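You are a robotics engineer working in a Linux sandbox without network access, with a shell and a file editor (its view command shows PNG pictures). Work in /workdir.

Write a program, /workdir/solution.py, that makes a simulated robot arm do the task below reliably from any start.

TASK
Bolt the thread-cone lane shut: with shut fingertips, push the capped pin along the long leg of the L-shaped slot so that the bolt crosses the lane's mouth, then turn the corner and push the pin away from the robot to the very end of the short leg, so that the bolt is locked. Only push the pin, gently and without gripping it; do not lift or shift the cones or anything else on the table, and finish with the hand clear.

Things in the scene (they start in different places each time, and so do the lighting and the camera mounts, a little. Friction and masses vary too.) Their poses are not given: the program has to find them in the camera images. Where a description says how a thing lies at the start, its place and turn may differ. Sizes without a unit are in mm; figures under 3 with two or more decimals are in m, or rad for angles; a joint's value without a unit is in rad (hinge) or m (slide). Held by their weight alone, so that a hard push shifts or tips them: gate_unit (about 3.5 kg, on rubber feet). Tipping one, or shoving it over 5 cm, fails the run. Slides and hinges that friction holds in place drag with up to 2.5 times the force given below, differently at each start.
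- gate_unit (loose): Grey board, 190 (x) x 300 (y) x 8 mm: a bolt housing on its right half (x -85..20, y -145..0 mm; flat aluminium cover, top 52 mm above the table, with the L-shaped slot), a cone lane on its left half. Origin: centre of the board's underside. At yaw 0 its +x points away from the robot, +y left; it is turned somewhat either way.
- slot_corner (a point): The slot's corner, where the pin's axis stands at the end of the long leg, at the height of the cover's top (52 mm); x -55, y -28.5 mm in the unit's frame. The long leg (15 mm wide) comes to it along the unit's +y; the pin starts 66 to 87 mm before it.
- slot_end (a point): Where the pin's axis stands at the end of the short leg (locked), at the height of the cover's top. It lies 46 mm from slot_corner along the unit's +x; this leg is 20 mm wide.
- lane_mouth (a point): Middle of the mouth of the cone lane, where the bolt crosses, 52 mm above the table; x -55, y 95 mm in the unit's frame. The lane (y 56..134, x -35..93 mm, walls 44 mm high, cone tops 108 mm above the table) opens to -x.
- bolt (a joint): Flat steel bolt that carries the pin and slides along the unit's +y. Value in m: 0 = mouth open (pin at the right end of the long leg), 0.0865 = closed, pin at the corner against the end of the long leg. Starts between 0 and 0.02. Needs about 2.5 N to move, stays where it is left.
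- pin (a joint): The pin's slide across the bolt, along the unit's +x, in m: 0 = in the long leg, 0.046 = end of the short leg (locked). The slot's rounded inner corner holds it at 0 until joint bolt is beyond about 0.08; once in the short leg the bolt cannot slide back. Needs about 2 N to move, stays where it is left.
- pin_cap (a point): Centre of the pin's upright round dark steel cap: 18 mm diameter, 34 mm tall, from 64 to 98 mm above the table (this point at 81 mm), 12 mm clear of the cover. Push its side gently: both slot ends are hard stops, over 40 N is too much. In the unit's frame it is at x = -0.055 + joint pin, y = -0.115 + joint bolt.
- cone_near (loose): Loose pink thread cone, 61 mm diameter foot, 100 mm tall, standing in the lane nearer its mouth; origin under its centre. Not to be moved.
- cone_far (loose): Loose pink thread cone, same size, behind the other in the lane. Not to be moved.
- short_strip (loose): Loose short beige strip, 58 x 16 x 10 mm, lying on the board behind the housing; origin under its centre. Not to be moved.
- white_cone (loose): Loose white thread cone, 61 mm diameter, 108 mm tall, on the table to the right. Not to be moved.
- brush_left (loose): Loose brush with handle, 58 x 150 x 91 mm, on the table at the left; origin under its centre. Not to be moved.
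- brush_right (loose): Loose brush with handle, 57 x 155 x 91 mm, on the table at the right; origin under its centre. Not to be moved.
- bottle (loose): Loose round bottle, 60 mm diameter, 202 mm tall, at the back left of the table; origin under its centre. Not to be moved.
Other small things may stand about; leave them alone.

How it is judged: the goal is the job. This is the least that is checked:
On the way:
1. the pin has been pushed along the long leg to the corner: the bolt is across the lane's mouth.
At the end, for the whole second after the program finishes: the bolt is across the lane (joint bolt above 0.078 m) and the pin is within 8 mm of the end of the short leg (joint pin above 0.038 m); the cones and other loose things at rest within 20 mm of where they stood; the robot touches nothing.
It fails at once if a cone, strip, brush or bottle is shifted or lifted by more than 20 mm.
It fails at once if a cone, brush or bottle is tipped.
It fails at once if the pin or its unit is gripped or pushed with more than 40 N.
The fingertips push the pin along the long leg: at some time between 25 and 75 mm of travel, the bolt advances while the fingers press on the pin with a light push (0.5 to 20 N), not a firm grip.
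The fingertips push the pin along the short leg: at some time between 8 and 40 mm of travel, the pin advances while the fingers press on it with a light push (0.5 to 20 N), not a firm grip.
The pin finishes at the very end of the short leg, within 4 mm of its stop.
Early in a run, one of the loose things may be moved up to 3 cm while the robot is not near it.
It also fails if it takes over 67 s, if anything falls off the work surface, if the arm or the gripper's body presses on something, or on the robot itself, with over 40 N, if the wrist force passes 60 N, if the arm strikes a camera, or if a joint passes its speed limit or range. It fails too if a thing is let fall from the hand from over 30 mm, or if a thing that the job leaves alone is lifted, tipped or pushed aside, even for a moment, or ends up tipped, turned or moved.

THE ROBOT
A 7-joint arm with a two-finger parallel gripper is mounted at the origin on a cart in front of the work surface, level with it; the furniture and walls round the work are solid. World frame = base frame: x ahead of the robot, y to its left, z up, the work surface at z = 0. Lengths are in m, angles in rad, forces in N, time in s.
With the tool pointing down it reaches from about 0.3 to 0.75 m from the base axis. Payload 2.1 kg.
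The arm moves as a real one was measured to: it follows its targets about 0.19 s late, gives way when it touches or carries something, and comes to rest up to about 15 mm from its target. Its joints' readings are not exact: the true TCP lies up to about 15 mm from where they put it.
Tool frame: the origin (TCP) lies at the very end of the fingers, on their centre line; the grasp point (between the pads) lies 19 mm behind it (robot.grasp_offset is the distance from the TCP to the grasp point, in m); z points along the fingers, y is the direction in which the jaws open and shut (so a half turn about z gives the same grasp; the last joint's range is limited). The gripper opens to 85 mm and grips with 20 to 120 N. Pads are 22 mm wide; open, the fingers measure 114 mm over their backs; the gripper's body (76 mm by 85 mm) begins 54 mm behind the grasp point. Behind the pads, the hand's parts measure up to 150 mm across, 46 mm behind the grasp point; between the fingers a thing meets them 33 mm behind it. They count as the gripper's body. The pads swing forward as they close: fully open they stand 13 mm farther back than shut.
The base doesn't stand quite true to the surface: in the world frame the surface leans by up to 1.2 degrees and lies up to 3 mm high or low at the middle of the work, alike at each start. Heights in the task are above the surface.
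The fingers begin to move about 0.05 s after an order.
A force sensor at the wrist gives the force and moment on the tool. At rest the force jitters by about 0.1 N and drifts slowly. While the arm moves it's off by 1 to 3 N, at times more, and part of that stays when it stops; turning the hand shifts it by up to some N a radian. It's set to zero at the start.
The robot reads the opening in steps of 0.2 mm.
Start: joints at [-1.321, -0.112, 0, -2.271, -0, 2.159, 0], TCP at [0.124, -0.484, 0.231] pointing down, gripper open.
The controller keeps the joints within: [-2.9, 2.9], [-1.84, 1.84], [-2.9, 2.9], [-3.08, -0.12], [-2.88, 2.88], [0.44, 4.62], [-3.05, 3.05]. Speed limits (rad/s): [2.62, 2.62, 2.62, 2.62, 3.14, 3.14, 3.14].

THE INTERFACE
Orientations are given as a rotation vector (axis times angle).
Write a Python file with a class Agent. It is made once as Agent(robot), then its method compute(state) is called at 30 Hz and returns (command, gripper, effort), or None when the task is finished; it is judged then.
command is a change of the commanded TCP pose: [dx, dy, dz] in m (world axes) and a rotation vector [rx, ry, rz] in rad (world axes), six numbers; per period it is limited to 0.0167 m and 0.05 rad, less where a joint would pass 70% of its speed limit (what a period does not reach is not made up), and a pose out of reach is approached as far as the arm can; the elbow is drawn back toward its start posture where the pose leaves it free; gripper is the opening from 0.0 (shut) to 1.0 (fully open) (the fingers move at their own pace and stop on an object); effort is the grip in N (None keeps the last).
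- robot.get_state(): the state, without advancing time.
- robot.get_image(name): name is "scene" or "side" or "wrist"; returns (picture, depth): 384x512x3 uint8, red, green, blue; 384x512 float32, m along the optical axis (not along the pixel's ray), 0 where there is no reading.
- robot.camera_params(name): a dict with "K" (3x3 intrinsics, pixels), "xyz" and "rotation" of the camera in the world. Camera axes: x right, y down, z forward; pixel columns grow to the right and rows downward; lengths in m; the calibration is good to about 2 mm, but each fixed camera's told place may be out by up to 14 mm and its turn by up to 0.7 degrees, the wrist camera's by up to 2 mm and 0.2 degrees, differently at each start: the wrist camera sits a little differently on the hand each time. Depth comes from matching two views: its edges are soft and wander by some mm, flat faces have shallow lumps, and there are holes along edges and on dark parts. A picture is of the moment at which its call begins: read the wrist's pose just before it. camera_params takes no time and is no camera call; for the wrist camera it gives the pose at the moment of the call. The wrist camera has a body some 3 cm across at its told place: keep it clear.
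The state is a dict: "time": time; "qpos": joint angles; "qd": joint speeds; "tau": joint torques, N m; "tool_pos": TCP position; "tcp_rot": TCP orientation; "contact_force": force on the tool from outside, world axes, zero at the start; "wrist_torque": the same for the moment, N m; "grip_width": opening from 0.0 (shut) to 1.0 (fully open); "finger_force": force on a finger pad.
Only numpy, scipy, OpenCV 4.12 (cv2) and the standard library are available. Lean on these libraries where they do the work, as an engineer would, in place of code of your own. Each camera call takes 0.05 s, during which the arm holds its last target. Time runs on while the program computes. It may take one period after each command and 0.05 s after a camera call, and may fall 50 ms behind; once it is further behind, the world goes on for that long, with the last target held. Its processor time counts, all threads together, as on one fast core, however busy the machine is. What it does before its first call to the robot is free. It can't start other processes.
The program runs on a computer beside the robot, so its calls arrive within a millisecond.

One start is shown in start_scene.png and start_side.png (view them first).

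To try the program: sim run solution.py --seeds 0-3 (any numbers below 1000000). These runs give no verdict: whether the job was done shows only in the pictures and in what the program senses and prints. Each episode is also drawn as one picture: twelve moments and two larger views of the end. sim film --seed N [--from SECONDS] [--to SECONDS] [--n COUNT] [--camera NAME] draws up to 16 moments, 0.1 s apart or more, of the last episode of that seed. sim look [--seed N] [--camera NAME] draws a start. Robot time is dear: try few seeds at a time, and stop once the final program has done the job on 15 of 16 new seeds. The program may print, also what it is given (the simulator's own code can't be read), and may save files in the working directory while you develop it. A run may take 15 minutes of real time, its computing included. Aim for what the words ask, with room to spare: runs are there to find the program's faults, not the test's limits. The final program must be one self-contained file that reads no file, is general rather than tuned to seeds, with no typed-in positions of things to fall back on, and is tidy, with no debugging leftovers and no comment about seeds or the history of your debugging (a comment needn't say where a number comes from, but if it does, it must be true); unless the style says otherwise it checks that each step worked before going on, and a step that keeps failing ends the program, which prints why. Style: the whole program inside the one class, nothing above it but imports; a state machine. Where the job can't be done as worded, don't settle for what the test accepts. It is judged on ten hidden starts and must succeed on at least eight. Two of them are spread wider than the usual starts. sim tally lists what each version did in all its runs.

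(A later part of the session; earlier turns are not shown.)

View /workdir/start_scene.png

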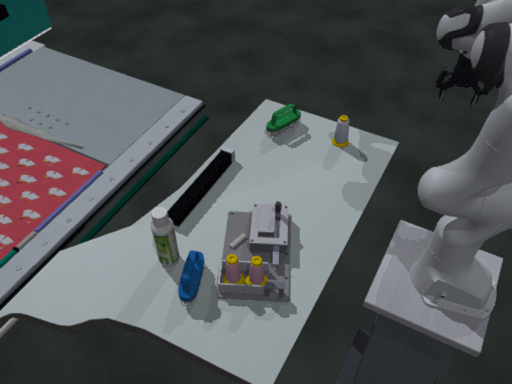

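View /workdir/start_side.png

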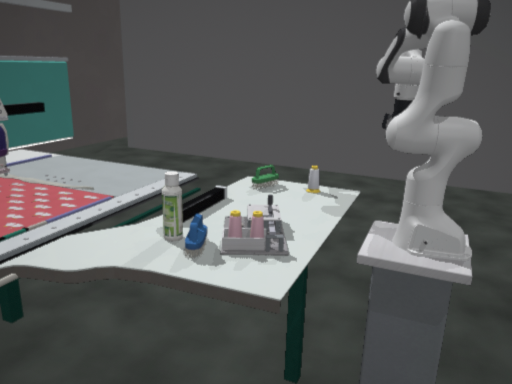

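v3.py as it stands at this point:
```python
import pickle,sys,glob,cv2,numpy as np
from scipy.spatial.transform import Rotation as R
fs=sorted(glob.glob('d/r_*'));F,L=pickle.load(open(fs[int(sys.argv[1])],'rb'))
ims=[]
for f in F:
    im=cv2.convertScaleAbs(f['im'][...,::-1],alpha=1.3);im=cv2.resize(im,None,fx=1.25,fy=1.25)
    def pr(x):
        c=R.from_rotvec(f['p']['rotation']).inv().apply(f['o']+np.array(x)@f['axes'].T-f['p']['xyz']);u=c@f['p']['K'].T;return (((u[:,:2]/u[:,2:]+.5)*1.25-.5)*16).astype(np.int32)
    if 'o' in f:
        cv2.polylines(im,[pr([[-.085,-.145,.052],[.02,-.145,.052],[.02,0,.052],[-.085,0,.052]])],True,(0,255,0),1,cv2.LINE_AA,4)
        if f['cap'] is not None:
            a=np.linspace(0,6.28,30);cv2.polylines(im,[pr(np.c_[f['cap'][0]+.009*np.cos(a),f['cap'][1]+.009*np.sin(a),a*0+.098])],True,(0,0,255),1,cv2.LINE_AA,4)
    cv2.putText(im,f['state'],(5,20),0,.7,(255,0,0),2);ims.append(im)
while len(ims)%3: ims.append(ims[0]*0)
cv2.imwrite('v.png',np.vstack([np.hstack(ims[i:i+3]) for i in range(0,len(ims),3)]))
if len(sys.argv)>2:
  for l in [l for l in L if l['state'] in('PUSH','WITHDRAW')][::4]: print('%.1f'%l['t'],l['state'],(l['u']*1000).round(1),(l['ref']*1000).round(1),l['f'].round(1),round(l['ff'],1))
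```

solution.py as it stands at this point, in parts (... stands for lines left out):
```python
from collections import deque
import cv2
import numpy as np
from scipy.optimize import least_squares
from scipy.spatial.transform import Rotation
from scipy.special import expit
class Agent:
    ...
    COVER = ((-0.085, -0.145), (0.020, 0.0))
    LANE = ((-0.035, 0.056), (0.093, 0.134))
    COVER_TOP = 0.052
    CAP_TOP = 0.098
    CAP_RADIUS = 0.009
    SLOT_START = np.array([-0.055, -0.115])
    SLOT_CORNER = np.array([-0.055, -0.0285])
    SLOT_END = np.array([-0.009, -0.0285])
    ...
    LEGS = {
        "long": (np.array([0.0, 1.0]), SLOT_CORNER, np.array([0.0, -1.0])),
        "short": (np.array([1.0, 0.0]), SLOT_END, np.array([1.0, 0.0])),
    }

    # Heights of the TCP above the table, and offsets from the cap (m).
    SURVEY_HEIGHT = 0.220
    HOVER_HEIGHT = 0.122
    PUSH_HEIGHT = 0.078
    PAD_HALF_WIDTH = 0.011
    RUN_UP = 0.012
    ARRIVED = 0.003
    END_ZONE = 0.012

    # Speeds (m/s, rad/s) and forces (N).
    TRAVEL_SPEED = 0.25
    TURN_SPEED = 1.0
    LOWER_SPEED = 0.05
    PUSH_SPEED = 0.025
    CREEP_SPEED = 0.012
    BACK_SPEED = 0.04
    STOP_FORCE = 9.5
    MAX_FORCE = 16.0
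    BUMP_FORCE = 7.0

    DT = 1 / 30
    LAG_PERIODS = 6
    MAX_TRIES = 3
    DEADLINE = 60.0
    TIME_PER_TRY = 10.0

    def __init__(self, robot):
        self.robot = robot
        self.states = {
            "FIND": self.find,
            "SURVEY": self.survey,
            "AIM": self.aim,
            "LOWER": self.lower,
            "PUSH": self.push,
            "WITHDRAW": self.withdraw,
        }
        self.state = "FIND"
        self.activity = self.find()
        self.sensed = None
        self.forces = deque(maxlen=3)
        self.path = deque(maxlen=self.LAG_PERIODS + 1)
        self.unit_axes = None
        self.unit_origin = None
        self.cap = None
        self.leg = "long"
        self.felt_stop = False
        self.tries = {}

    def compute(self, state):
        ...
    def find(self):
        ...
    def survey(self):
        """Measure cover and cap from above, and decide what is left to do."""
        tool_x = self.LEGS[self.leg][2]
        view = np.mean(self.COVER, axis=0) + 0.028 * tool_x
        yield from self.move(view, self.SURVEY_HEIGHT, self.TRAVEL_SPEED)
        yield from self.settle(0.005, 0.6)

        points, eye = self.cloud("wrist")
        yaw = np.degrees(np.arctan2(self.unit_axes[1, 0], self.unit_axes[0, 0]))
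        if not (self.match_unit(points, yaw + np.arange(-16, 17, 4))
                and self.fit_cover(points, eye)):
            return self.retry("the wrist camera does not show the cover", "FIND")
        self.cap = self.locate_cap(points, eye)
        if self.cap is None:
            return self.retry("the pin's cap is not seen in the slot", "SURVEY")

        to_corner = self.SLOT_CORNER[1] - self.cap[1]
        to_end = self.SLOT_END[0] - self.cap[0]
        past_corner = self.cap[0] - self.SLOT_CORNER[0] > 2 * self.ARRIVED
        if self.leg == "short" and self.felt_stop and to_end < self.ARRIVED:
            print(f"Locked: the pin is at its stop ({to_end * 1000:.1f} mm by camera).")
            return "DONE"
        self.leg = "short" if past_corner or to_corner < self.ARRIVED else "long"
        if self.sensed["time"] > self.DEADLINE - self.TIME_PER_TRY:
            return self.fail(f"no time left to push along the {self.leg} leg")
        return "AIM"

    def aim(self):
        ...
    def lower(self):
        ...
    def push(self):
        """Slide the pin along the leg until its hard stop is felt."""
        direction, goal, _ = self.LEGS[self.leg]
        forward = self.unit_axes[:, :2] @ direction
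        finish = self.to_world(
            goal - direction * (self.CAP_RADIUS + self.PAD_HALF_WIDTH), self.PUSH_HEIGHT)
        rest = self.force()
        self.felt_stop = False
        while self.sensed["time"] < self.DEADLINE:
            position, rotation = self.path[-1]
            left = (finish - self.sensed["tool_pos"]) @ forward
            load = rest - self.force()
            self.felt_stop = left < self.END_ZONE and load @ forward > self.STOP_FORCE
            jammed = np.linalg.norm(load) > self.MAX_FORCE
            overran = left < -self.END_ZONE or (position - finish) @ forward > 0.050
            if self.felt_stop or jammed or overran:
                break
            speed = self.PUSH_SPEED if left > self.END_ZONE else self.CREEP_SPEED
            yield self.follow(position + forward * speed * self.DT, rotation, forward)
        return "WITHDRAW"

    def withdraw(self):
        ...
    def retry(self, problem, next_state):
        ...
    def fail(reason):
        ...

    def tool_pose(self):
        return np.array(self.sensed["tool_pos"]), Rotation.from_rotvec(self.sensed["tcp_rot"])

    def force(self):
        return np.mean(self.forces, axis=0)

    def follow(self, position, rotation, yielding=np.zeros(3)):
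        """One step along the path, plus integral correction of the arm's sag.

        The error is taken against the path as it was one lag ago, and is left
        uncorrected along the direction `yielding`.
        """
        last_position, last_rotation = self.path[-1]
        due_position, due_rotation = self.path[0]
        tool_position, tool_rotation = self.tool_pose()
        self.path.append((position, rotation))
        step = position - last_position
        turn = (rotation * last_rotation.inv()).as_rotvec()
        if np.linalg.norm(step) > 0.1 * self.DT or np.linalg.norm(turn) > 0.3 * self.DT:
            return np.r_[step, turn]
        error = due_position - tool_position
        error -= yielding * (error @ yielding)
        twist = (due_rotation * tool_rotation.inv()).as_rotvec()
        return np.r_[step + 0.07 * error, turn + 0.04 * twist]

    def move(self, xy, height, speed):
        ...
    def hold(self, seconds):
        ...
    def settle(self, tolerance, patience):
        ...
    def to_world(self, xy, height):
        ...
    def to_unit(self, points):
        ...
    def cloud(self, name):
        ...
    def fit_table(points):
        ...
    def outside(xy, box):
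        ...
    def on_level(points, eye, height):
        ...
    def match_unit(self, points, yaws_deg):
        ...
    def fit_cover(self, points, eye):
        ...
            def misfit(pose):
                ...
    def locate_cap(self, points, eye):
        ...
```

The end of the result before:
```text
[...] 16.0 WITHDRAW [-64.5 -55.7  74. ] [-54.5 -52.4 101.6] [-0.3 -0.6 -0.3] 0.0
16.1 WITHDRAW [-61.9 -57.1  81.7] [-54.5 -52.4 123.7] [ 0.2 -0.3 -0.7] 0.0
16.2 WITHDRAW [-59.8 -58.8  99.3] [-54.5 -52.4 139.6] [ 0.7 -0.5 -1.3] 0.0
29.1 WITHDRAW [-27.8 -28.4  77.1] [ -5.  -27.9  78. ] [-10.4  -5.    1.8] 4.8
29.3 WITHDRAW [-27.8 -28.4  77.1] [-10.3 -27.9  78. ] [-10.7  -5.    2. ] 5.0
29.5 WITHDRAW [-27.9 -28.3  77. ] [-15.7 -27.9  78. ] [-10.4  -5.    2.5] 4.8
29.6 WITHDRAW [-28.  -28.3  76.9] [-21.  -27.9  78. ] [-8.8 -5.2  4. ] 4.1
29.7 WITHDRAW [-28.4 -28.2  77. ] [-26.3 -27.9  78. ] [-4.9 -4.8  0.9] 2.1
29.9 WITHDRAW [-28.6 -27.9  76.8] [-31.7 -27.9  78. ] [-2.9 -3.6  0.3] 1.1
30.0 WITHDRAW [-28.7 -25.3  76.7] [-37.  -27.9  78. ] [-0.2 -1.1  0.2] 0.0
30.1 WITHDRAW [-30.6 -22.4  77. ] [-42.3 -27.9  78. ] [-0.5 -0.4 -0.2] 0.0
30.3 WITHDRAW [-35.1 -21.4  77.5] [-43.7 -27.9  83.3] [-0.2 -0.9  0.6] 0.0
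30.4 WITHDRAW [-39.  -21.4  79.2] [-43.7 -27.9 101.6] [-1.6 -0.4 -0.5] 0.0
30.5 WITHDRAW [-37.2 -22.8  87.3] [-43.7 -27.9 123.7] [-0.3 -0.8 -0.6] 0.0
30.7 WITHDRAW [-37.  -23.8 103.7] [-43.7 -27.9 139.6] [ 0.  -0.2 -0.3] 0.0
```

```bash
cd /workdir; cat > v4.py <<'E'
import pickle,sys,glob,numpy as np
np.set_printoptions(suppress=True,linewidth=200)
fs=sorted(glob.glob('d/r_*'));F,L=pickle.load(open(fs[int(sys.argv[1])],'rb'))
L=[l for l in L if l['state'] in('PUSH','LOWER') and l['leg']==sys.argv[2]]
q0=L[0]['q']
for l in L[::5]: print('%.1f'%l['t'],l['state'],(l['u']*1000).round(1),(l['ref']*1000).round(1),l['f'].round(1),round(l['ff'],1),((l['q']-q0)*1000).round(0))
E
python3 v4.py -1 long; python3 v4.py -1 short; python3 v4.py -2 long; python3 v3.py -1
```

View /workdir/v.png

```text
6.2 LOWER [ -51.3 -141.8  120.1] [ -53.2 -140.5  122. ] [ 0.5 -0.2 -0.1] 0.0 [0. 0. 0. 0. 0. 0. 0.]
6.4 LOWER [ -51.8 -141.4  120. ] [ -54.5 -136.6  122. ] [ 0.4 -0.2 -0.1] 0.0 [ 8. -2. -7. -4.  0.  3.  0.]
6.6 LOWER [ -53.  -138.2  120.3] [ -54.5 -136.6  122. ] [ 0.6 -0.4 -0.4] 0.0 [ 15. -10. -10. -13.   0.   5.   3.]
6.7 LOWER [ -53.9 -136.7  121.5] [ -54.5 -136.6  122. ] [ 0.3 -0.3  0.3] 0.0 [ 23. -17. -15. -19.  -0.   6.   4.]
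6.9 LOWER [ -54.7 -136.7  122.3] [ -54.5 -136.6  122. ] [ 0.4  0.1 -0.3] 0.0 [ 28. -21. -20. -22.  -0.   7.   4.]
7.1 LOWER [ -55.1 -136.9  122.4] [ -54.5 -136.6  122. ] [ 0.3  0.  -0.1] 0.0 [ 33. -23. -26. -24.  -0.   8.   4.]
7.2 LOWER [ -55.1 -136.9  122.3] [ -54.5 -136.6  122. ] [ 0.4 -0.1 -0.2] 0.0 [ 37. -23. -31. -25.   0.  10.   4.]
7.4 LOWER [ -55.  -136.8  122.2] [ -54.5 -136.6  122. ] [ 0.4 -0.2 -0.3] 0.0 [ 42. -23. -35. -25.   0.  10.   4.]
7.6 LOWER [ -54.9 -136.7  122.2] [ -54.5 -136.6  120.9] [ 0.4 -0.  -0.1] 0.0 [ 47. -23. -39. -25.  -0.  11.   4.]
7.7 LOWER [ -54.9 -136.7  121.9] [ -54.5 -136.6  116.8] [ 0.5 -0.1 -0.3] 0.0 [ 51. -23. -43. -26.   0.  13.   4.]
7.9 LOWER [ -55.5 -136.4  120.5] [ -54.5 -136.6  110.6] [ 0.8  0.  -0.2] 0.0 [ 55. -23. -47. -32.   0.  20.   5.]
8.1 LOWER [ -56.9 -135.8  117.5] [ -54.5 -136.6  103.1] [0.8 0.4 0.3] 0.0 [ 58. -22. -51. -41.  -0.  33.   5.]
8.2 LOWER [ -57.5 -135.2  111.6] [ -54.5 -136.6   95.3] [ 0.7  0.4 -0.4] 0.0 [ 62. -12. -55. -49.  -0.  52.   6.]
8.4 LOWER [ -57.1 -135.1  102.4] [ -54.5 -136.6   88. ] [ 0.3 -0.1 -0.7] 0.0 [ 65.   9. -59. -51.  -1.  74.   7.]
8.6 LOWER [ -56.6 -135.4   92.1] [ -54.5 -136.6   82.2] [ 1.3  1.3 -0.4] 0.0 [ 68.  34. -63. -51.  -4.  97.   9.]
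8.7 LOWER [ -56.4 -135.5   83.6] [ -54.5 -136.6   78.6] [ 1.6 -0.  -0.4] 0.0 [ 71.  54. -67. -51.  -7. 116.  11.]
8.9 LOWER [ -56.4 -135.5   78.4] [ -54.5 -136.6   78. ] [0.5 0.1 0.1] 0.0 [ 74.  67. -71. -51.  -8. 128.  11.]
9.1 LOWER [ -56.4 -135.5   76.9] [ -54.5 -136.6   78. ] [ 0.3  0.1 -0.1] 0.0 [ 77.  71. -74. -51.  -8. 131.  11.]
9.2 LOWER [ -56.2 -135.6   77. ] [ -54.5 -136.6   78. ] [ 0.4  0.2 -0.2] 0.0 [ 80.  71. -77. -51.  -8. 131.  11.]
9.4 PUSH [ -55.5 -136.    77.5] [ -54.5 -135.8   78. ] [ 0.4  0.1 -0.1] 0.0 [ 83.  71. -79. -49.  -8. 131.  11.]
9.6 PUSH [ -54.9 -136.    77.9] [ -54.5 -131.6   78. ] [ 0.4 -0.2  0.2] 0.0 [ 85.  71. -81. -48.  -8. 131.  12.]
9.7 PUSH [ -53.7 -133.6   78. ] [ -54.5 -127.4   78. ] [ 1.1  0.1 -0.1] 0.0 [ 91.  71. -81. -48.  -8. 131.  17.]
9.9 PUSH [ -51.9 -129.8   78. ] [ -54.5 -123.3   78. ] [0.1 0.4 0.3] 0.0 [ 99.  71. -81. -48.  -9. 131.  25.]
10.1 PUSH [ -50.4 -126.4   78.1] [ -54.5 -119.1   78. ] [ 0.6 -0.3  0.3] 0.0 [107.  71. -81. -48.  -9. 131.  33.]
10.2 PUSH [ -50.  -124.7   77.9] [ -54.5 -114.9   78. ] [ 0.9 -1.2  0.3] 0.5 [112.  71. -82. -49. -12. 131.  40.]
10.4 PUSH [ -50.  -124.5   77.8] [ -54.5 -110.8   78. ] [ 0.4 -3.3  1.8] 1.6 [113.  71. -83. -49. -15. 131.  44.]
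10.6 PUSH [ -50.1 -124.3   77.8] [ -54.5 -106.6   78. ] [ 0.7 -4.9  1.7] 2.4 [116.  70. -85. -50. -18. 132.  48.]
10.7 PUSH [ -50.1 -123.4   77.9] [ -54.5 -102.4   78. ] [ 1.8 -5.3  1.3] 2.6 [119.  68. -86. -55. -19. 137.  52.]
10.9 PUSH [ -50.1 -120.1   77.9] [-54.5 -98.3  78. ] [ 1.9 -5.5  0.7] 2.7 [125.  64. -86. -61. -19. 141.  57.]
11.1 PUSH [ -50.1 -115.9   78. ] [-54.5 -94.1  78. ] [ 3.5 -5.1  0.8] 2.7 [133.  59. -86. -68. -19. 145.  64.]
11.2 PUSH [ -50.1 -111.9   78.1] [-54.5 -89.9  78. ] [ 4.1 -5.9 -0.2] 2.6 [140.  55. -86. -74. -19. 148.  71.]
11.4 PUSH [ -50.1 -108.2   78.1] [-54.5 -85.8  78. ] [ 4.4 -5.  -0.3] 2.6 [147.  52. -86. -80. -19. 150.  77.]
11.6 PUSH [ -50.1 -104.4   78.1] [-54.5 -81.6  78. ] [ 5.2 -5.2 -0.4] 2.6 [154.  48. -86. -85. -19. 153.  84.]
11.7 PUSH [ -50.2 -100.6   78.2] [-54.5 -77.4  78. ] [ 5.8 -5.3 -0.8] 2.6 [162.  44. -86. -90. -19. 155.  91.]
11.9 PUSH [-51.1 -96.8  78.1] [-54.5 -73.3  78. ] [ 5.7 -5.9 -0.1] 2.6 [168.  40. -86. -96. -19. 155.  97.]
12.1 PUSH [-52.7 -93.1  78.1] [-54.5 -69.1  78. ] [ 5.8 -4.8 -0.6] 2.6 [ 174.   34.  -86. -104.  -19.  155.  104.]
12.2 PUSH [-53.9 -89.3  78.1] [-54.5 -64.9  78. ] [ 6.  -5.2  0.1] 2.6 [ 181.   30.  -86. -111.  -19.  155.  110.]
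12.4 PUSH [-54.4 -85.4  78.1] [-54.5 -60.8  78. ] [ 6.  -5.6 -0.5] 2.7 [ 188.   26.  -86. -116.  -19.  155.  118.]
12.6 PUSH [-54.4 -81.6  78.1] [-54.5 -56.6  78. ] [ 5.4 -5.3 -0.8] 2.7 [ 196.   23.  -86. -119.  -19.  155.  125.]
12.7 PUSH [-54.3 -77.8  78.1] [-54.5 -52.4  78. ] [ 6.  -5.3 -0.2] 2.7 [ 203.   21.  -86. -122.  -19.  155.  133.]
12.9 PUSH [-54.3 -74.   78.2] [-54.5 -48.3  78. ] [ 5.8 -5.6 -0.6] 2.7 [ 211.   19.  -86. -126.  -19.  155.  140.]
13.1 PUSH [-54.3 -70.2  78.2] [-54.5 -44.1  78. ] [ 5.6 -5.1 -0.2] 2.7 [ 219.   16.  -86. -129.  -19.  155.  148.]
13.2 PUSH [-54.4 -66.5  78.2] [-54.5 -39.9  78. ] [ 5.8 -5.1 -1. ] 2.8 [ 226.   14.  -86. -132.  -19.  155.  156.]
13.4 PUSH [-54.3 -62.6  78.3] [-54.5 -35.8  78. ] [ 5.7 -5.3 -0.2] 2.8 [ 234.   11.  -86. -135.  -19.  155.  163.]
13.6 PUSH [-54.3 -58.6  78.3] [-54.5 -32.9  78. ] [ 5.7 -5.5  0.6] 2.8 [ 242.    9.  -86. -138.  -18.  155.  171.]
13.7 PUSH [-54.2 -55.   78.3] [-54.5 -30.9  78. ] [ 6.2 -5.4 -0.1] 2.8 [ 249.    7.  -86. -141.  -16.  155.  177.]
13.9 PUSH [-54.3 -52.7  78.3] [-54.5 -28.9  78. ] [ 6.2 -5.3 -0.1] 2.8 [ 253.    6.  -86. -143.  -14.  155.  180.]
14.1 PUSH [-54.3 -50.8  78.3] [-54.5 -26.9  78. ] [ 6.1 -5.4 -0.5] 2.8 [ 257.    5.  -85. -144.  -13.  155.  183.]
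14.2 PUSH [-54.3 -48.7  78.3] [-54.5 -24.9  78. ] [ 6.3 -4.9  0. ] 2.8 [ 261.    4.  -85. -146.  -12.  155.  186.]
14.4 PUSH [-54.3 -46.6  78.4] [-54.5 -22.9  78. ] [ 6.5 -7.7 -0.4] 4.2 [ 265.    2.  -86. -147.  -11.  155.  190.]
14.6 PUSH [-54.2 -46.6  78.4] [-54.5 -20.9  78. ] [ 6.2 -8.1 -0.3] 4.1 [ 266.    2.  -86. -148.  -11.  156.  192.]
14.7 PUSH [-54.3 -46.5  78.4] [-54.5 -18.9  78. ] [ 6.3 -8.4 -0.4] 4.4 [ 266.    2.  -86. -148.  -11.  156.  193.]
20.9 LOWER [-19.  -28.9 121.5] [-19.7 -29.6 122. ] [-0.7 -1.2  0.1] 0.0 [0. 0. 0. 0. 0. 0. 0.]
21.1 LOWER [-18.9 -28.8 121.1] [-27.5 -29.4 122. ] [-0.5 -1.2  0.6] 0.0 [ 0. -0.  0. -2. -0.  3. -0.]
21.3 LOWER [-21.5 -28.2 118.5] [-42.6 -29.  122. ] [ 0.2 -1.   1.1] 0.0 [  0.  -1.  -0. -10.  -0.   9.  -1.]
21.4 LOWER [-31.1 -27.1 114.8] [-60.6 -28.6 122. ] [ 0.2 -1.7 -1. ] 0.0 [ -0. -15.  -2. -40.  -0.  20.  -4.]
21.6 LOWER [-47.1 -26.6 114.1] [-76.6 -28.2 122. ] [-1.7 -1.5  0.5] 0.0 [  0. -53.  -8. -90.  -0.  30. -11.]
21.8 LOWER [-64.8 -26.  116. ] [-86.2 -27.9 122. ] [-0.2 -1.4  1.2] 0.0 [  -0. -104.  -16. -147.   -1.   36.  -17.]
21.9 LOWER [-79.6 -25.7 119.7] [-87.2 -27.9 122. ] [-0.7 -1.7  0.4] 0.0 [  -2. -154.  -21. -195.   -2.   39.  -24.]
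22.1 LOWER [-87.1 -25.7 123.4] [-87.2 -27.9 122. ] [-0.4 -0.5 -0.1] 0.0 [  -4. -187.  -22. -222.   -2.   40.  -27.]
22.3 LOWER [-89.2 -25.9 124.7] [-87.2 -27.9 122. ] [-0.8 -0.8  0.2] 0.0 [  -6. -198.  -22. -231.   -3.   42.  -28.]
22.4 LOWER [-89.5 -26.4 124.2] [-87.2 -27.9 122. ] [-0.6 -1.2 -0. ] 0.0 [  -7. -198.  -22. -234.   -3.   46.  -29.]
22.6 LOWER [-89.4 -27.  124.2] [-87.2 -27.9 122. ] [-0.7 -1.1 -0. ] 0.0 [  -9. -198.  -22. -234.   -3.   47.  -30.]
22.8 LOWER [-89.2 -27.4 124.3] [-87.2 -27.9 122. ] [-0.6 -1.1 -0.1] 0.0 [ -10. -198.  -22. -234.   -3.   49.  -30.]
22.9 LOWER [-89.  -27.7 124.3] [-87.2 -27.9 122. ] [-0.8 -1.  -0.3] 0.0 [ -10. -198.  -22. -234.   -3.   49.  -30.]
23.1 LOWER [-88.9 -27.8 124.4] [-87.2 -27.9 120.3] [-0.5 -1.1 -0.3] 0.0 [ -10. -198.  -22. -234.   -3.   50.  -30.]
23.3 LOWER [-88.5 -27.9 123.6] [-87.2 -27.9 115.7] [-1.3 -1.  -0.2] 0.0 [ -10. -196.  -22. -234.   -3.   53.  -30.]
23.4 LOWER [-88.  -28.1 119.9] [-87.2 -27.9 109.2] [-0.3 -1.5 -0.1] 0.0 [ -11. -186.  -22. -235.   -4.   65.  -30.]
23.6 LOWER [-87.8 -28.2 113.1] [-87.2 -27.9 101.6] [-2.  -1.6 -0.4] 0.0 [ -12. -168.  -22. -238.   -5.   84.  -30.]
23.8 LOWER [-87.7 -28.3 104.8] [-87.2 -27.9  93.8] [-1.4 -0.7 -0.6] 0.0 [ -12. -146.  -22. -240.   -6.  107.  -30.]
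23.9 LOWER [-87.5 -28.4  96.4] [-87.2 -27.9  86.7] [-1.3 -1.5  0.1] 0.0 [ -13. -123.  -22. -242.   -8.  130.  -30.]
24.1 LOWER [-87.3 -28.4  88.8] [-87.2 -27.9  81.3] [-0.6 -2.2  0.1] 0.0 [ -14. -102.  -22. -243.   -9.  151.  -30.]
24.3 LOWER [-87.1 -28.4  82.7] [-87.2 -27.9  78.3] [-0.9 -1.2 -0.2] 0.0 [ -14.  -84.  -22. -244.  -10.  168.  -30.]
24.4 LOWER [-87.  -28.4  78.8] [-87.2 -27.9  78. ] [-0.4 -0.7 -0.7] 0.0 [ -15.  -73.  -22. -244.  -11.  179.  -30.]
24.6 LOWER [-87.  -28.3  77.5] [-87.2 -27.9  78. ] [-0.7 -1.  -0.2] 0.0 [ -15.  -69.  -22. -244.  -11.  182.  -30.]
24.8 PUSH [-86.9 -28.4  77.5] [-84.7 -27.9  78. ] [-0.6 -1.1 -0.1] 0.0 [ -15.  -69.  -22. -244.  -11.  182.  -30.]
24.9 PUSH [-86.6 -28.4  77.6] [-80.5 -27.9  78. ] [-0.6 -1.2  0. ] 0.0 [ -15.  -69.  -22. -244.  -11.  183.  -30.]
25.1 PUSH [-85.9 -28.6  77.9] [-76.4 -27.9  78. ] [-0.4 -1.3  0. ] 0.0 [ -15.  -69.  -22. -243.  -11.  185.  -30.]
25.3 PUSH [-83.2 -29.3  78.4] [-72.2 -27.9  78. ] [-0.8 -1.4  0. ] 0.0 [ -15.  -65.  -22. -236.  -11.  185.  -30.]
25.4 PUSH [-79.  -30.3  78.6] [-68.  -27.9  78. ] [-0.6 -1.4 -0.1] 0.0 [ -15.  -56.  -22. -225.  -11.  185.  -30.]
25.6 PUSH [-74.5 -30.5  78.1] [-63.9 -27.9  78. ] [-1.1 -1.   0. ] 0.1 [ -15.  -44.  -20. -212.  -11.  185.  -29.]
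25.8 PUSH [-71.7 -30.5  77.9] [-59.7 -27.9  78. ] [-3.5 -1.7  2.4] 1.3 [ -15.  -37.  -18. -204.  -11.  185.  -26.]
25.9 PUSH [-68.6 -30.5  77.9] [-55.5 -27.9  78. ] [-4.1 -1.7  1.9] 1.4 [ -15.  -30.  -17. -196.  -12.  185.  -22.]
26.1 PUSH [-64.2 -30.5  77.8] [-51.4 -27.9  78. ] [-3.7 -1.6  2.4] 1.4 [ -15.  -21.  -14. -184.  -12.  185.  -18.]
26.3 PUSH [-59.4 -30.5  77.8] [-47.2 -27.9  78. ] [-3.8 -1.5  2.1] 1.4 [ -14.  -10.  -12. -170.  -12.  183.  -14.]
26.4 PUSH [-55.2 -30.5  77.8] [-43.  -27.9  78. ] [-3.3 -2.4  0.8] 1.4 [ -12.    1.  -12. -155.  -13.  177.  -11.]
26.6 PUSH [-51.1 -30.5  77.8] [-38.9 -27.9  78. ] [-3.4 -2.4  1.5] 1.4 [ -10.   12.  -12. -139.  -13.  170.   -8.]
26.8 PUSH [-47.  -30.5  77.8] [-34.7 -27.9  78. ] [-3.7 -3.4  1.5] 1.4 [  -8.   22.  -12. -124.  -13.  163.   -5.]
26.9 PUSH [-43.  -30.3  77.6] [-30.5 -27.9  78. ] [-3.3 -3.5  1.4] 1.4 [  -5.   33.  -11. -109.  -14.  156.   -2.]
27.1 PUSH [-39.  -29.8  77.4] [-27.7 -27.9  78. ] [-3.  -3.6  1.1] 1.4 [ -2.  44. -11. -95. -14. 150.   1.]
27.3 PUSH [-35.5 -29.2  77.1] [-25.7 -27.9  78. ] [-3.5 -3.3  1. ] 1.3 [  1.  53. -11. -82. -14. 146.   3.]
27.4 PUSH [-33.1 -28.7  76.9] [-23.7 -27.9  78. ] [-3.5 -3.5  0.7] 1.3 [  3.  59. -11. -74. -14. 142.   5.]
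27.6 PUSH [-31.3 -28.4  76.8] [-21.7 -27.9  78. ] [-3.5 -4.2  0.6] 1.3 [  4.  64. -11. -67. -14. 139.   6.]
27.8 PUSH [-29.5 -28.3  76.8] [-19.7 -27.9  78. ] [-3.6 -4.1  0.3] 1.3 [  5.  68. -11. -61. -14. 136.   7.]
27.9 PUSH [-28.2 -28.4  76.8] [-17.7 -27.9  78. ] [-4.7 -4.2  1.6] 2.0 [  6.  72. -11. -55. -14. 132.   7.]
28.1 PUSH [-28.2 -28.4  76.9] [-15.7 -27.9  78. ] [-5.1 -4.2  0.6] 2.2 [  6.  74. -12. -51. -14. 126.   8.]
28.3 PUSH [-28.2 -28.4  76.9] [-13.7 -27.9  78. ] [-5.9 -4.1  0.7] 2.6 [  6.  75. -11. -48. -14. 122.   8.]
28.4 PUSH [-28.1 -28.4  77. ] [-11.7 -27.9  78. ] [-6.7 -4.5  1.1] 3.1 [  6.  76. -12. -45. -14. 118.   8.]
28.6 PUSH [-28.1 -28.3  77. ] [ -9.7 -27.9  78. ] [-7.8 -4.7  1.2] 3.5 [  7.  77. -11. -44. -14. 115.   8.]
28.8 PUSH [-28.  -28.3  77. ] [ -7.7 -27.9  78. ] [-8.9 -4.7  1.5] 3.9 [  7.  78. -11. -42. -14. 113.   8.]
28.9 PUSH [-27.9 -28.3  77.1] [ -5.7 -27.9  78. ] [-9.4 -4.9  1.6] 4.3 [  7.  78. -11. -41. -14. 111.   8.]
29.1 PUSH [-27.8 -28.3  77.1] [ -3.7 -27.9  78. ] [-10.3  -5.    1.7] 4.7 [  7.  79. -12. -40. -14. 110.   9.]
6.5 LOWER [ -51.9 -131.3  120.6] [ -54.3 -130.3  122. ] [0.  0.3 0. ] 0.0 [0. 0. 0. 0. 0. 0. 0.]
6.7 LOWER [ -53.  -130.8  120.9] [ -55.2 -127.2  122. ] [ 0.  -0.1  0. ] 0.0 [10. -5. -9. -6. -0.  3.  0.]
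6.9 LOWER [ -54.2 -128.3  121.3] [ -55.2 -127.2  122. ] [ 0.2  0.5 -0.3] 0.0 [ 19. -11. -14. -13.  -0.   5.   0.]
7.0 LOWER [ -55.  -127.3  122. ] [ -55.2 -127.2  122. ] [0.1 0.2 0. ] 0.0 [ 28. -16. -21. -18.  -0.   6.  -0.]
7.2 LOWER [ -55.4 -127.4  122.3] [ -55.2 -127.2  122. ] [ 0.1 -0.   0. ] 0.0 [ 35. -19. -28. -20.  -0.   8.   0.]
7.4 LOWER [ -55.6 -127.5  122.3] [ -55.2 -127.2  122. ] [ 0.1  0.1 -0. ] 0.0 [ 41. -20. -35. -22.  -0.   9.  -0.]
7.5 LOWER [ -55.5 -127.4  122.2] [ -55.2 -127.2  122. ] [0.2 0.2 0. ] 0.0 [ 47. -20. -41. -22.  -0.  10.   0.]
7.7 LOWER [ -55.4 -127.3  122.1] [ -55.2 -127.2  122. ] [0.2 0.2 0.1] 0.0 [ 53. -20. -47. -22.  -0.  11.   0.]
7.9 LOWER [ -55.3 -127.2  122.1] [ -55.2 -127.2  120.9] [ 0.3  0.2 -0.1] 0.0 [ 59. -20. -52. -22.  -0.  11.   0.]
8.0 LOWER [ -55.4 -127.2  121.9] [ -55.2 -127.2  116.8] [ 0.2  0.3 -0. ] 0.0 [ 64. -20. -58. -24.  -0.  13.   0.]
8.2 LOWER [ -56.  -127.1  120.4] [ -55.2 -127.2  110.6] [ 0.6 -0.  -0. ] 0.0 [ 69. -20. -63. -29.  -1.  21.   0.]
8.4 LOWER [ -57.6 -126.9  117.5] [ -55.2 -127.2  103.1] [-0.6  0.6  0.1] 0.0 [ 73. -19. -68. -39.  -3.  34.  -0.]
8.5 LOWER [ -58.4 -126.8  111.5] [ -55.2 -127.2   95.3] [-1.2  0.5  0. ] 0.0 [ 77.  -9. -72. -46.  -6.  54.   0.]
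8.7 LOWER [ -58.1 -126.8  102.4] [ -55.2 -127.2   88. ] [0.1 0.7 0.1] 0.0 [ 81.  13. -77. -49.  -9.  77.  -0.]
8.9 LOWER [ -57.5 -126.9   92.2] [ -55.2 -127.2   82.2] [0.  0.2 0.1] 0.0 [ 85.  39. -82. -49. -12. 101.   0.]
9.0 LOWER [ -57.2 -126.9   83.7] [ -55.2 -127.2   78.6] [-0.4  0.2  0.4] 0.0 [ 89.  60. -87. -49. -15. 120.   2.]
9.2 LOWER [ -57.1 -126.7   78.4] [ -55.2 -127.2   78. ] [0.1 0.4 0.4] 0.0 [ 93.  74. -91. -49. -17. 132.   5.]
9.4 LOWER [ -57.  -126.5   76.8] [ -55.2 -127.2   78. ] [-0.   0.3  0.1] 0.0 [ 97.  78. -95. -49. -17. 136.   7.]
9.5 LOWER [ -56.9 -126.4   76.9] [ -55.2 -127.2   78. ] [-0.1  0.2  0.4] 0.0 [101.  78. -99. -49. -17. 136.   9.]
9.7 LOWER [ -56.3 -126.7   77.2] [ -55.2 -127.2   78. ] [0.  0.1 0.5] 0.0 [ 104.   78. -102.  -48.  -17.  136.   10.]
9.9 PUSH [ -55.6 -126.9   77.7] [ -55.2 -123.    78. ] [-0.2 -0.1  0.2] 0.0 [ 107.   78. -105.  -47.  -17.  136.   10.]
10.0 PUSH [ -54.8 -124.7   77.8] [ -55.2 -118.9   78. ] [-0.9 -0.1 -0.5] 0.0 [ 113.   78. -106.  -46.  -17.  136.   16.]
10.2 PUSH [ -53.6 -120.6   77.9] [ -55.2 -114.7   78. ] [0.4 0.9 0.3] 0.0 [ 122.   78. -106.  -46.  -18.  136.   26.]
10.4 PUSH [ -52.4 -116.6   78. ] [ -55.2 -110.5   78. ] [-0.2  0.2 -0.5] 0.0 [ 131.   78. -106.  -46.  -18.  136.   35.]
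10.5 PUSH [ -51.4 -113.6   78.1] [ -55.2 -106.4   78. ] [-1.4 -2.7  0.5] 1.7 [ 138.   78. -106.  -46.  -20.  136.   43.]
10.7 PUSH [ -51.5 -113.6   78. ] [ -55.2 -102.2   78. ] [-0.8 -2.7  1.3] 1.4 [ 140.   78. -107.  -47.  -24.  136.   49.]
10.9 PUSH [ -51.6 -113.4   78. ] [-55.2 -98.   78. ] [-1.3 -4.   2.5] 2.1 [ 143.   78. -109.  -47.  -27.  136.   54.]
11.0 PUSH [ -51.6 -111.6   78. ] [-55.2 -93.9  78. ] [-1.  -3.9  3.1] 2.1 [ 147.   77. -110.  -48.  -27.  136.   58.]
11.2 PUSH [ -51.6 -107.7   78. ] [-55.2 -89.7  78. ] [-0.3 -4.2  2.4] 2.1 [ 155.   75. -110.  -51.  -27.  136.   66.]
11.4 PUSH [ -51.6 -103.4   78.1] [-55.2 -85.5  78. ] [ 0.1 -3.6  1.7] 2.1 [ 164.   72. -110.  -54.  -27.  136.   74.]
11.5 PUSH [-51.6 -99.3  78.1] [-55.2 -81.4  78. ] [ 1.3 -3.6  1.2] 2.1 [ 172.   70. -110.  -58.  -27.  137.   81.]
11.7 PUSH [-51.6 -95.5  78.2] [-55.2 -77.2  78. ] [ 2.4 -3.7  1.3] 2.1 [ 180.   67. -110.  -62.  -27.  140.   89.]
11.9 PUSH [-51.6 -91.7  78.2] [-55.2 -73.   78. ] [ 2.1 -4.4  1.6] 2.1 [ 188.   64. -110.  -67.  -27.  144.   96.]
12.0 PUSH [-51.6 -87.9  78.3] [-55.2 -68.9  78. ] [ 3.3 -4.5  0.8] 2.1 [ 196.   62. -110.  -71.  -27.  147.  104.]
12.2 PUSH [-51.5 -84.   78.3] [-55.2 -64.7  78. ] [ 3.7 -4.   0.6] 2.1 [ 204.   59. -110.  -75.  -27.  149.  112.]
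12.4 PUSH [-51.5 -80.2  78.4] [-55.2 -60.5  78. ] [ 4.8 -4.5  1.1] 2.1 [ 212.   57. -110.  -78.  -27.  151.  120.]
12.5 PUSH [-51.5 -76.3  78.4] [-55.2 -56.4  78. ] [ 5.3 -4.5  0.1] 2.1 [ 220.   55. -110.  -81.  -27.  153.  128.]
12.7 PUSH [-52.4 -72.5  78.3] [-55.2 -52.2  78. ] [ 4.7 -4.   0.4] 2.1 [ 227.   52. -110.  -86.  -27.  153.  135.]
12.9 PUSH [-53.7 -68.6  78.1] [-55.2 -48.   78. ] [ 4.9 -4.   0.7] 2.1 [ 235.   49. -110.  -91.  -27.  153.  143.]
13.0 PUSH [-54.6 -64.8  78. ] [-55.2 -43.9  78. ] [ 5.  -4.2  0.5] 2.2 [ 243.   46. -110.  -95.  -27.  153.  151.]
13.2 PUSH [-54.6 -60.9  78. ] [-55.2 -39.7  78. ] [ 5.4 -3.7  0.2] 2.2 [ 251.   45. -110.  -97.  -27.  153.  160.]
13.4 PUSH [-54.5 -57.1  78.1] [-55.2 -37.7  78. ] [ 4.8 -3.5  0.7] 2.2 [ 259.   43. -110.  -98.  -27.  153.  168.]
13.5 PUSH [-54.5 -54.2  78.1] [-55.2 -35.7  78. ] [ 5.2 -3.9  0.2] 2.2 [ 266.   43. -110.  -99.  -27.  153.  173.]
13.7 PUSH [-54.5 -52.4  78.1] [-55.2 -33.7  78. ] [ 4.9 -3.8  0.5] 2.2 [ 270.   42. -110. -100.  -27.  153.  177.]
13.9 PUSH [-54.4 -50.6  78.1] [-55.2 -31.7  78. ] [ 5.1 -4.   0.2] 2.2 [ 273.   42. -110. -101.  -27.  153.  181.]
14.0 PUSH [-54.4 -48.5  78.1] [-55.2 -29.7  78. ] [ 5.3 -3.5  0.7] 2.2 [ 278.   41. -110. -101.  -26.  153.  184.]
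14.2 PUSH [-54.4 -46.4  78.2] [-55.2 -27.7  78. ] [ 5.2 -4.2  0.7] 2.2 [ 282.   41. -110. -102.  -24.  153.  187.]
14.4 PUSH [-54.4 -44.6  78.2] [-55.2 -25.7  78. ] [ 5.1 -6.6  0. ] 3.6 [ 286.   40. -110. -103.  -23.  153.  191.]
14.5 PUSH [-54.4 -44.7  78.2] [-55.2 -23.7  78. ] [ 5.4 -6.1  0.2] 3.3 [ 286.   40. -110. -103.  -23.  153.  192.]
14.7 PUSH [-54.4 -44.6  78.2] [-55.2 -21.7  78. ] [ 5.3 -7.1  0.3] 3.8 [ 287.   40. -111. -103.  -23.  153.  194.]
14.9 PUSH [-54.5 -44.5  78.2] [-55.2 -19.7  78. ] [ 5.5 -8.2  0.1] 4.3 [ 289.   40. -113. -103.  -23.  153.  195.]
15.0 PUSH [-54.5 -44.4  78.2] [-55.2 -17.7  78. ] [ 5.5 -9.2  0.2] 4.8 [ 292.   40. -115. -103.  -23.  153.  196.]
```

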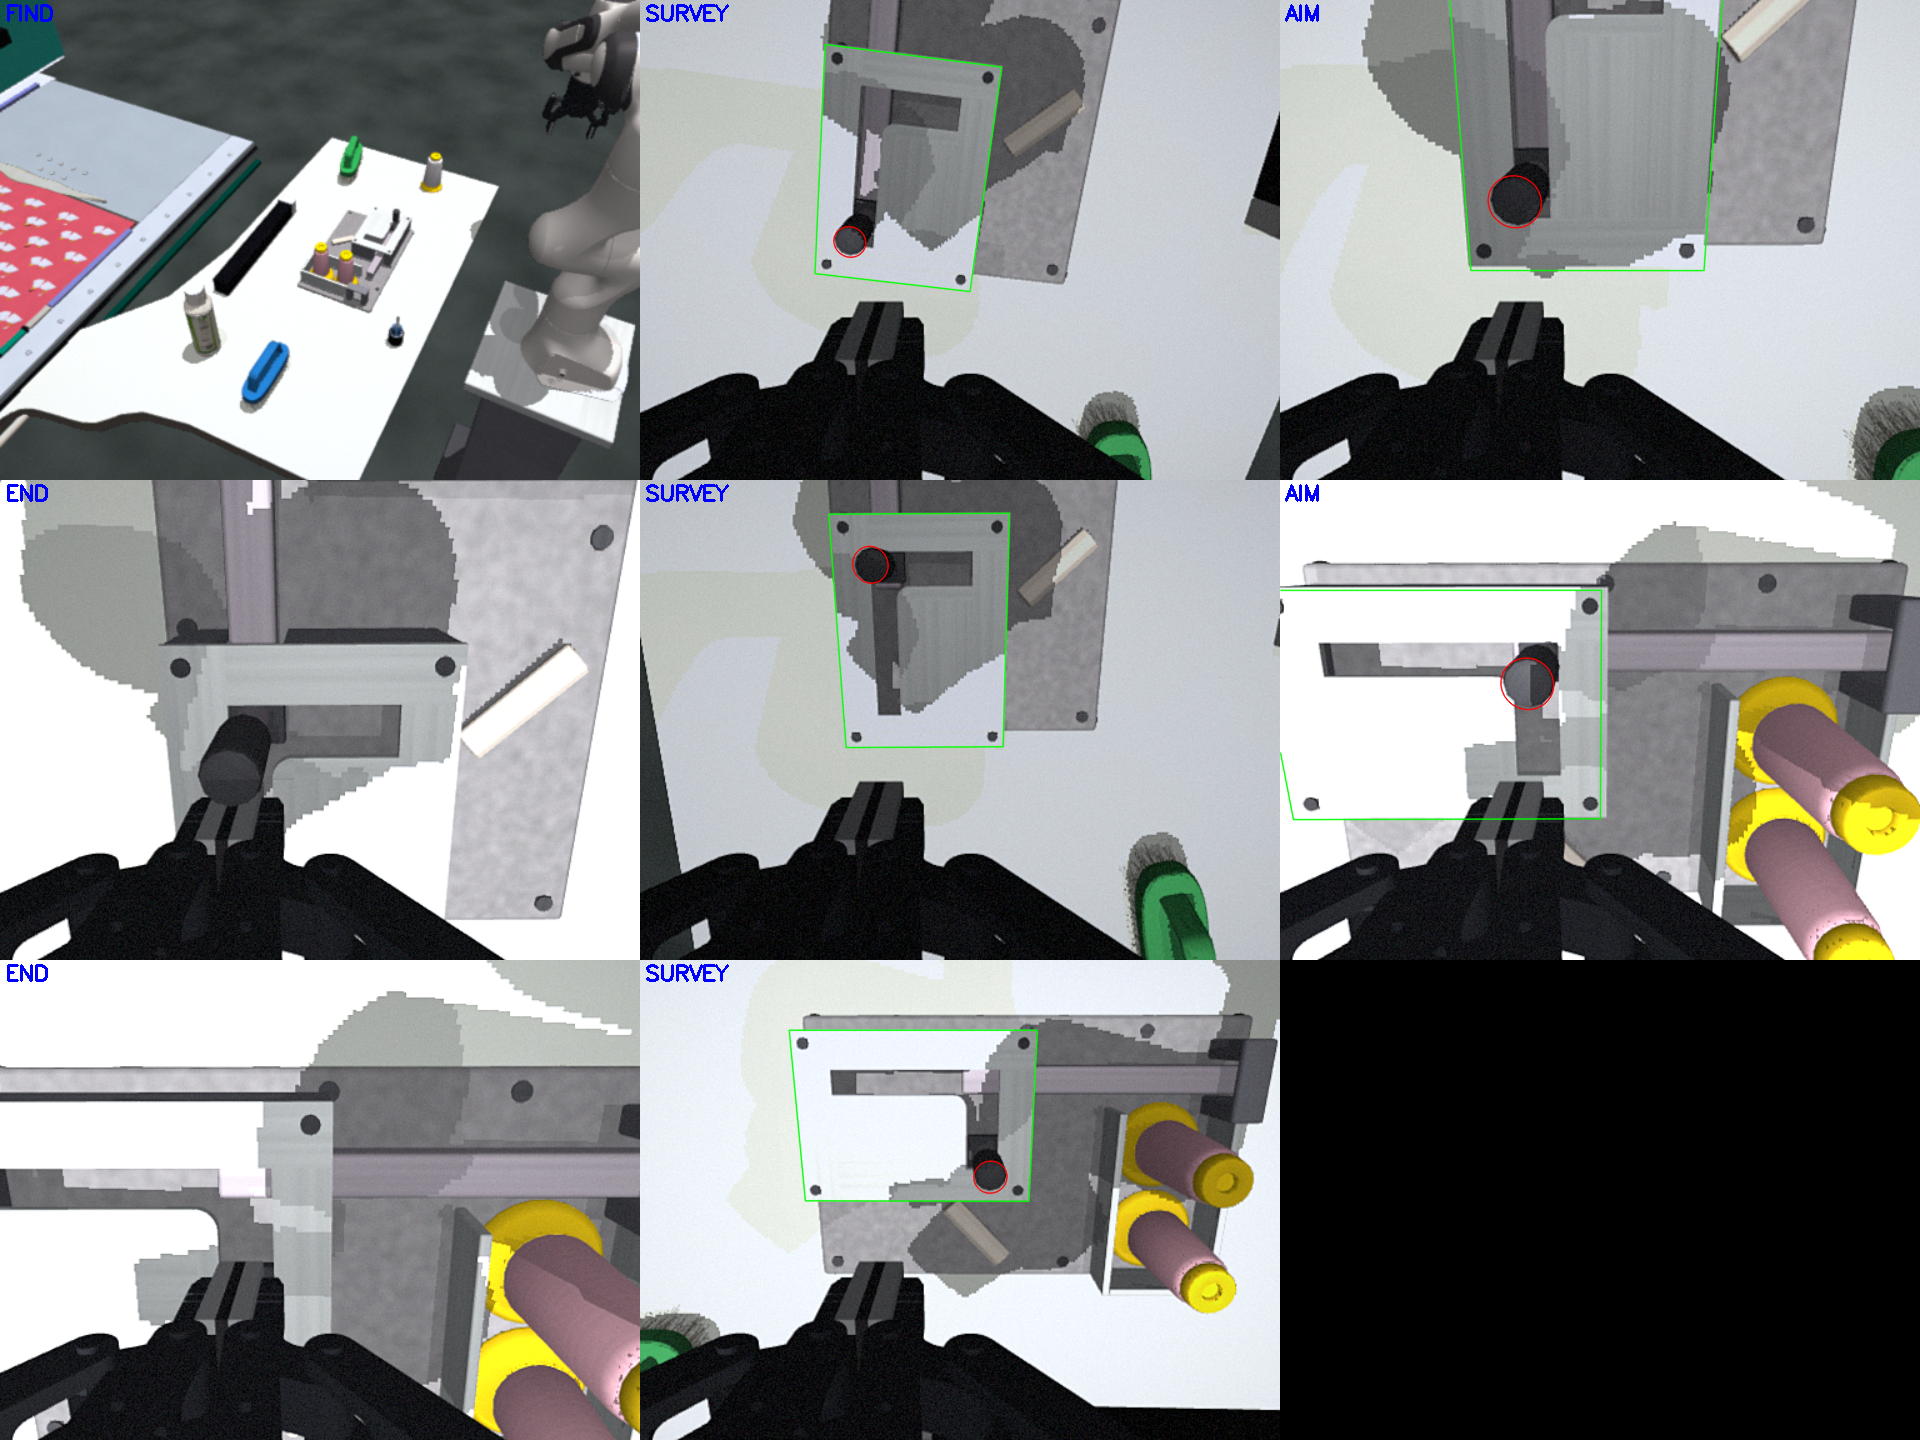

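```bash
cd /workdir; python3 - <<'E'
s=open('solution.py').read()
def rep(a,b):
    global s
    assert s.count(a)==1,a
    s=s.replace(a,b)
rep("np.arange(-16, 17, 4)","np.arange(-24, 25, 4)")
rep("RUN_UP = 0.012","RUN_UP = 0.015")
rep("    STOP_FORCE = 9.5\n","    TOUCH_FORCE = 1.8\n    STOP_FORCE = 9.5\n")
rep("    BUMP_FORCE = 7.0\n","    BUMP_FORCE = 7.0\n    SIDE_GIVE = 0.0008  # m per N of load across the push\n")
rep("TIME_PER_TRY = 10.0","TIME_PER_TRY = 11.0")
rep('''        self.felt_stop = False
        while self.sensed["time"]''','''        touching = self.felt_stop = False
        while self.sensed["time"]''')
rep('''            left = (finish - self.sensed["tool_pos"]) @ forward
''','''            to_finish = finish - self.sensed["tool_pos"]
            left = to_finish @ forward
''')
rep('''            speed = self.PUSH_SPEED if left > self.END_ZONE else self.CREEP_SPEED
            yield self.follow(position + forward * speed * self.DT, rotation, forward)
''','''            touching = touching or load @ forward > self.TOUCH_FORCE
            if touching:
                speed = self.PUSH_SPEED if left > self.END_ZONE else self.CREEP_SPEED
                give = -self.SIDE_GIVE * load
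            else:
                # Sticking joints pull the run-up off line: slow down until it is corrected.
                off_line = np.linalg.norm(np.cross(position - self.sensed["tool_pos"], forward))
                speed = self.CREEP_SPEED * np.interp(off_line, [0.001, 0.0025], [1.0, 0.25])
                give = 0.0
            yield self.follow(position + forward * speed * self.DT, rotation, forward, give)
''')
rep('''            to_finish = finish - self.sensed["tool_pos"]
            left = to_finish @ forward
''','''            left = (finish - self.sensed["tool_pos"]) @ forward
''')
rep("yielding=np.zeros(3)):","yielding=np.zeros(3), give=0.0):")
rep('''        The error is taken against the path as it was one lag ago, and is left
        uncorrected along the direction `yielding`.
''','''        The error is taken against the path as it was one lag ago, shifted by
        `give`. It is left uncorrected along `yielding` and during fast moves.
''')
rep("error = due_position - tool_position","error = due_position + give - tool_position")
rep("0.07 * error","0.09 * error")
open('solution.py','w').write(s)
E
cat solution.py dbg_tail.py > dbg.py; sim run dbg.py --seeds 5-8; python3 v3.py -3 x | grep WITHDRAW
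```

```text
seed 5: ran (37.33 s, 0.59 s of it while the program computed)
  peaks (forces smoothed over 0.04 s; joint_speed as a share of its limit): {'wrist_N': 10.3, 'joint_speed': 0.28}
  printed:
       cap SURVEY [ -54.5 -104.4] origin [505.4 -74.3   6.2] yaw 1.2 n [-0.005  0.026]
       cap AIM [ -56.1 -103.4] origin [505.4 -74.3   6.2] yaw 1.2 n [-0.005  0.026]
    17.0 PUSH->WITHDRAW long left -2.7 lat -2.6..0.7 z 75.9..79.2 drag 5.2 fend 9.4 flat 1.2 stop True
       cap SURVEY [-54.5 -28.1] origin [505.7 -73.7   6.5] yaw 1.2 n [-0.006  0.025]
       cap AIM [-56.  -25.9] origin [505.7 -73.7   6.5] yaw 1.2 n [-0.006  0.025]
    32.6 PUSH->WITHDRAW short left -1.8 lat -1.2..-0.5 z 77.4..78.8 drag 2.7 fend 9.7 flat 1.8 stop True
       cap SURVEY [ -9.  -28.9] origin [504.3 -72.5   6.7] yaw 1.1 n [-0.004  0.022]
    Locked: the pin is at its stop (0.0 mm by camera).
    35.8 SURVEY->DONE short 
seed 6: ran (37.49 s, 0.53 s of it while the program computed)
  peaks (forces smoothed over 0.04 s; joint_speed as a share of its limit): {'wrist_N': 10.15, 'joint_speed': 0.28}
  printed:
       cap SURVEY [ -55.1 -106.1] origin [518.3 -97.6  10. ] yaw 8.8 n [-0.004  0.027]
       cap AIM [ -56.4 -105. ] origin [518.3 -97.6  10. ] yaw 8.8 n [-0.004  0.027]
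    17.2 PUSH->WITHDRAW long left -4.1 lat -2.6..0.7 z 75.6..79.3 drag 4.2 fend 9.4 flat 1.1 stop True
       cap SURVEY [-54.9 -28.2] origin [517.7 -97.3  10.1] yaw 8.9 n [-0.004  0.027]
       cap AIM [-54.2 -24.6] origin [517.7 -97.3  10.1] yaw 8.9 n [-0.004  0.027]
    32.8 PUSH->WITHDRAW short left -0.4 lat -2.3..0.1 z 77.3..79.0 drag 3.6 fend 9.6 flat 1.0 stop True
       cap SURVEY [ -9.3 -28.5] origin [517.9 -94.9  10.5] yaw 8.7 n [-0.005  0.025]
    Locked: the pin is at its stop (0.3 mm by camera).
    36.0 SURVEY->DONE short 
seed 7: ran (38.28 s, 0.51 s of it while the program computed)
  peaks (forces smoothed over 0.04 s; joint_speed as a share of its limit): {'wrist_N': 10.34, 'joint_speed': 0.28}
  printed:
       cap SURVEY [ -54.6 -113.6] origin [561.6 144.7   6.5] yaw 7.3 n [-0.012  0.022]
       cap AIM [ -56.1 -112.8] origin [561.6 144.7   6.5] yaw 7.3 n [-0.012  0.022]
    17.7 PUSH->WITHDRAW long left -4.3 lat -1.9..0.7 z 77.2..78.6 drag 3.3 fend 9.6 flat 4.3 stop True
       cap SURVEY [-55.4 -28. ] origin [562.  144.6   6.8] yaw 7.0 n [-0.012  0.021]
       cap AIM [-54.1 -25.3] origin [562.  144.6   6.8] yaw 7.0 n [-0.012  0.021]
    33.5 PUSH->WITHDRAW short left 0.5 lat -0.7..0.3 z 77.1..79.0 drag 2.2 fend 9.5 flat 1.1 stop True
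       cap SURVEY [ -9.7 -28.9] origin [563.1 146.7   7. ] yaw 7.0 n [-0.011  0.017]
    Locked: the pin is at its stop (0.7 mm by camera).
    36.8 SURVEY->DONE short 
seed 8: ran (38.08 s, 0.54 s of it while the program computed)
  peaks (forces smoothed over 0.04 s; joint_speed as a share of its limit): {'wrist_N': 10.28, 'joint_speed': 0.28}
  printed:
       cap SURVEY [ -54.8 -112.1] origin [537.2 138.1   6.2] yaw 5.3 n [-0.012  0.021]
       cap AIM [ -56.6 -110.1] origin [537.2 138.1   6.2] yaw 5.3 n [-0.012  0.021]
    18.1 PUSH->WITHDRAW long left -3.8 lat -1.9..-0.5 z 77.0..78.4 drag 5.4 fend 9.5 flat 5.5 stop True
       cap SURVEY [-54.9 -28.5] origin [537.  139.2   6.7] yaw 5.3 n [-0.012  0.019]
       cap AIM [-54.3 -25.5] origin [537.  139.2   6.7] yaw 5.3 n [-0.012  0.019]
    33.4 PUSH->WITHDRAW short left 0.0 lat -0.7..0.6 z 77.1..79.2 drag 4.6 fend 9.7 flat 1.5 stop True
       cap SURVEY [ -9.  -28.2] origin [538.1 141.5   6.9] yaw 5.3 n [-0.008  0.015]
    Locked: the pin is at its stop (0.0 mm by camera).
    36.6 SURVEY->DONE short 
seed 5 drawn, picture: /workdir/pics/film_11_5.png
seed 6 drawn, picture: /workdir/pics/film_11_6.png
seed 7 drawn, picture: /workdir/pics/film_11_7.png
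seed 8 drawn, picture: /workdir/pics/film_11_8.png
4 run
17.0 WITHDRAW [-53.7 -45.8  79.2] [-54.5 -18.7  78. ] [ 0.9 -9.6  1.5] 4.7
17.2 WITHDRAW [-53.7 -45.8  79.2] [-54.5 -24.1  78. ] [ 1.  -9.9  1.4] 4.9
17.4 WITHDRAW [-53.8 -46.   79.2] [-54.5 -29.4  78. ] [ 1.6 -6.9  1.3] 3.4
17.5 WITHDRAW [-53.8 -46.2  79.2] [-54.5 -34.7  78. ] [ 2.1 -4.3  1. ] 2.1
17.6 WITHDRAW [-53.9 -46.5  79.2] [-54.5 -40.1  78. ] [ 2.2 -2.1  0.5] 1.0
17.8 WITHDRAW [-55.4 -46.7  78.4] [-54.5 -45.4  78. ] [ 0.7  0.3 -0.8] 0.0
17.9 WITHDRAW [-58.3 -48.2  76.8] [-54.5 -50.7  78. ] [ 0.5 -0.4 -1. ] 0.0
18.0 WITHDRAW [-59.6 -52.   76.6] [-54.5 -52.1  83.3] [1.  0.6 0.8] 0.0
18.2 WITHDRAW [-60.1 -54.8  76.7] [-54.5 -52.1 101.6] [-0.2 -0.4  0. ] 0.0
18.3 WITHDRAW [-57.  -56.   81.2] [-54.5 -52.1 123.7] [-0.5  0.3 -1.7] 0.0
18.4 WITHDRAW [-54.5 -57.6  95.9] [-54.5 -52.1 139.6] [ 1.1 -0.3 -0.3] 0.0
32.6 WITHDRAW [-27.1 -29.3  77.7] [ -3.  -28.1  78. ] [-10.5  -2.8   1.3] 4.9
32.8 WITHDRAW [-27.1 -29.3  77.7] [ -8.3 -28.1  78. ] [-10.9  -2.9   1.3] 5.0
32.9 WITHDRAW [-27.2 -29.3  77.6] [-13.7 -28.1  78. ] [-10.4  -3.    1.8] 4.8
33.0 WITHDRAW [-27.4 -29.2  77.5] [-19.  -28.1  78. ] [-9.1 -3.1  3.3] 4.2
33.2 WITHDRAW [-27.7 -29.2  77.5] [-24.3 -28.1  78. ] [-5.1 -3.7  0.4] 2.3
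33.3 WITHDRAW [-27.8 -29.1  77.5] [-29.7 -28.1  78. ] [-3.  -3.5  0. ] 1.3
33.4 WITHDRAW [-28.  -28.5  77.6] [-35.  -28.1  78. ] [-1.5 -2.   0.3] 0.1
33.6 WITHDRAW [-29.2 -26.5  78.3] [-40.3 -28.1  78. ] [-0.8 -1.4  0. ] 0.0
33.7 WITHDRAW [-33.3 -25.2  78.9] [-43.  -28.1  80.4] [-0.1 -1.3 -0.1] 0.0
33.8 WITHDRAW [-38.  -24.4  79.7] [-43.  -28.1  96.3] [-0.9 -1.6 -0.5] 0.0
34.0 WITHDRAW [-37.8 -25.   85.3] [-43.  -28.1 118.4] [-0.9 -1.7 -0. ] 0.0
34.1 WITHDRAW [-36.6 -26.   99.4] [-43.  -28.1 136.7] [-1.1 -0.5 -0.9] 0.0
```

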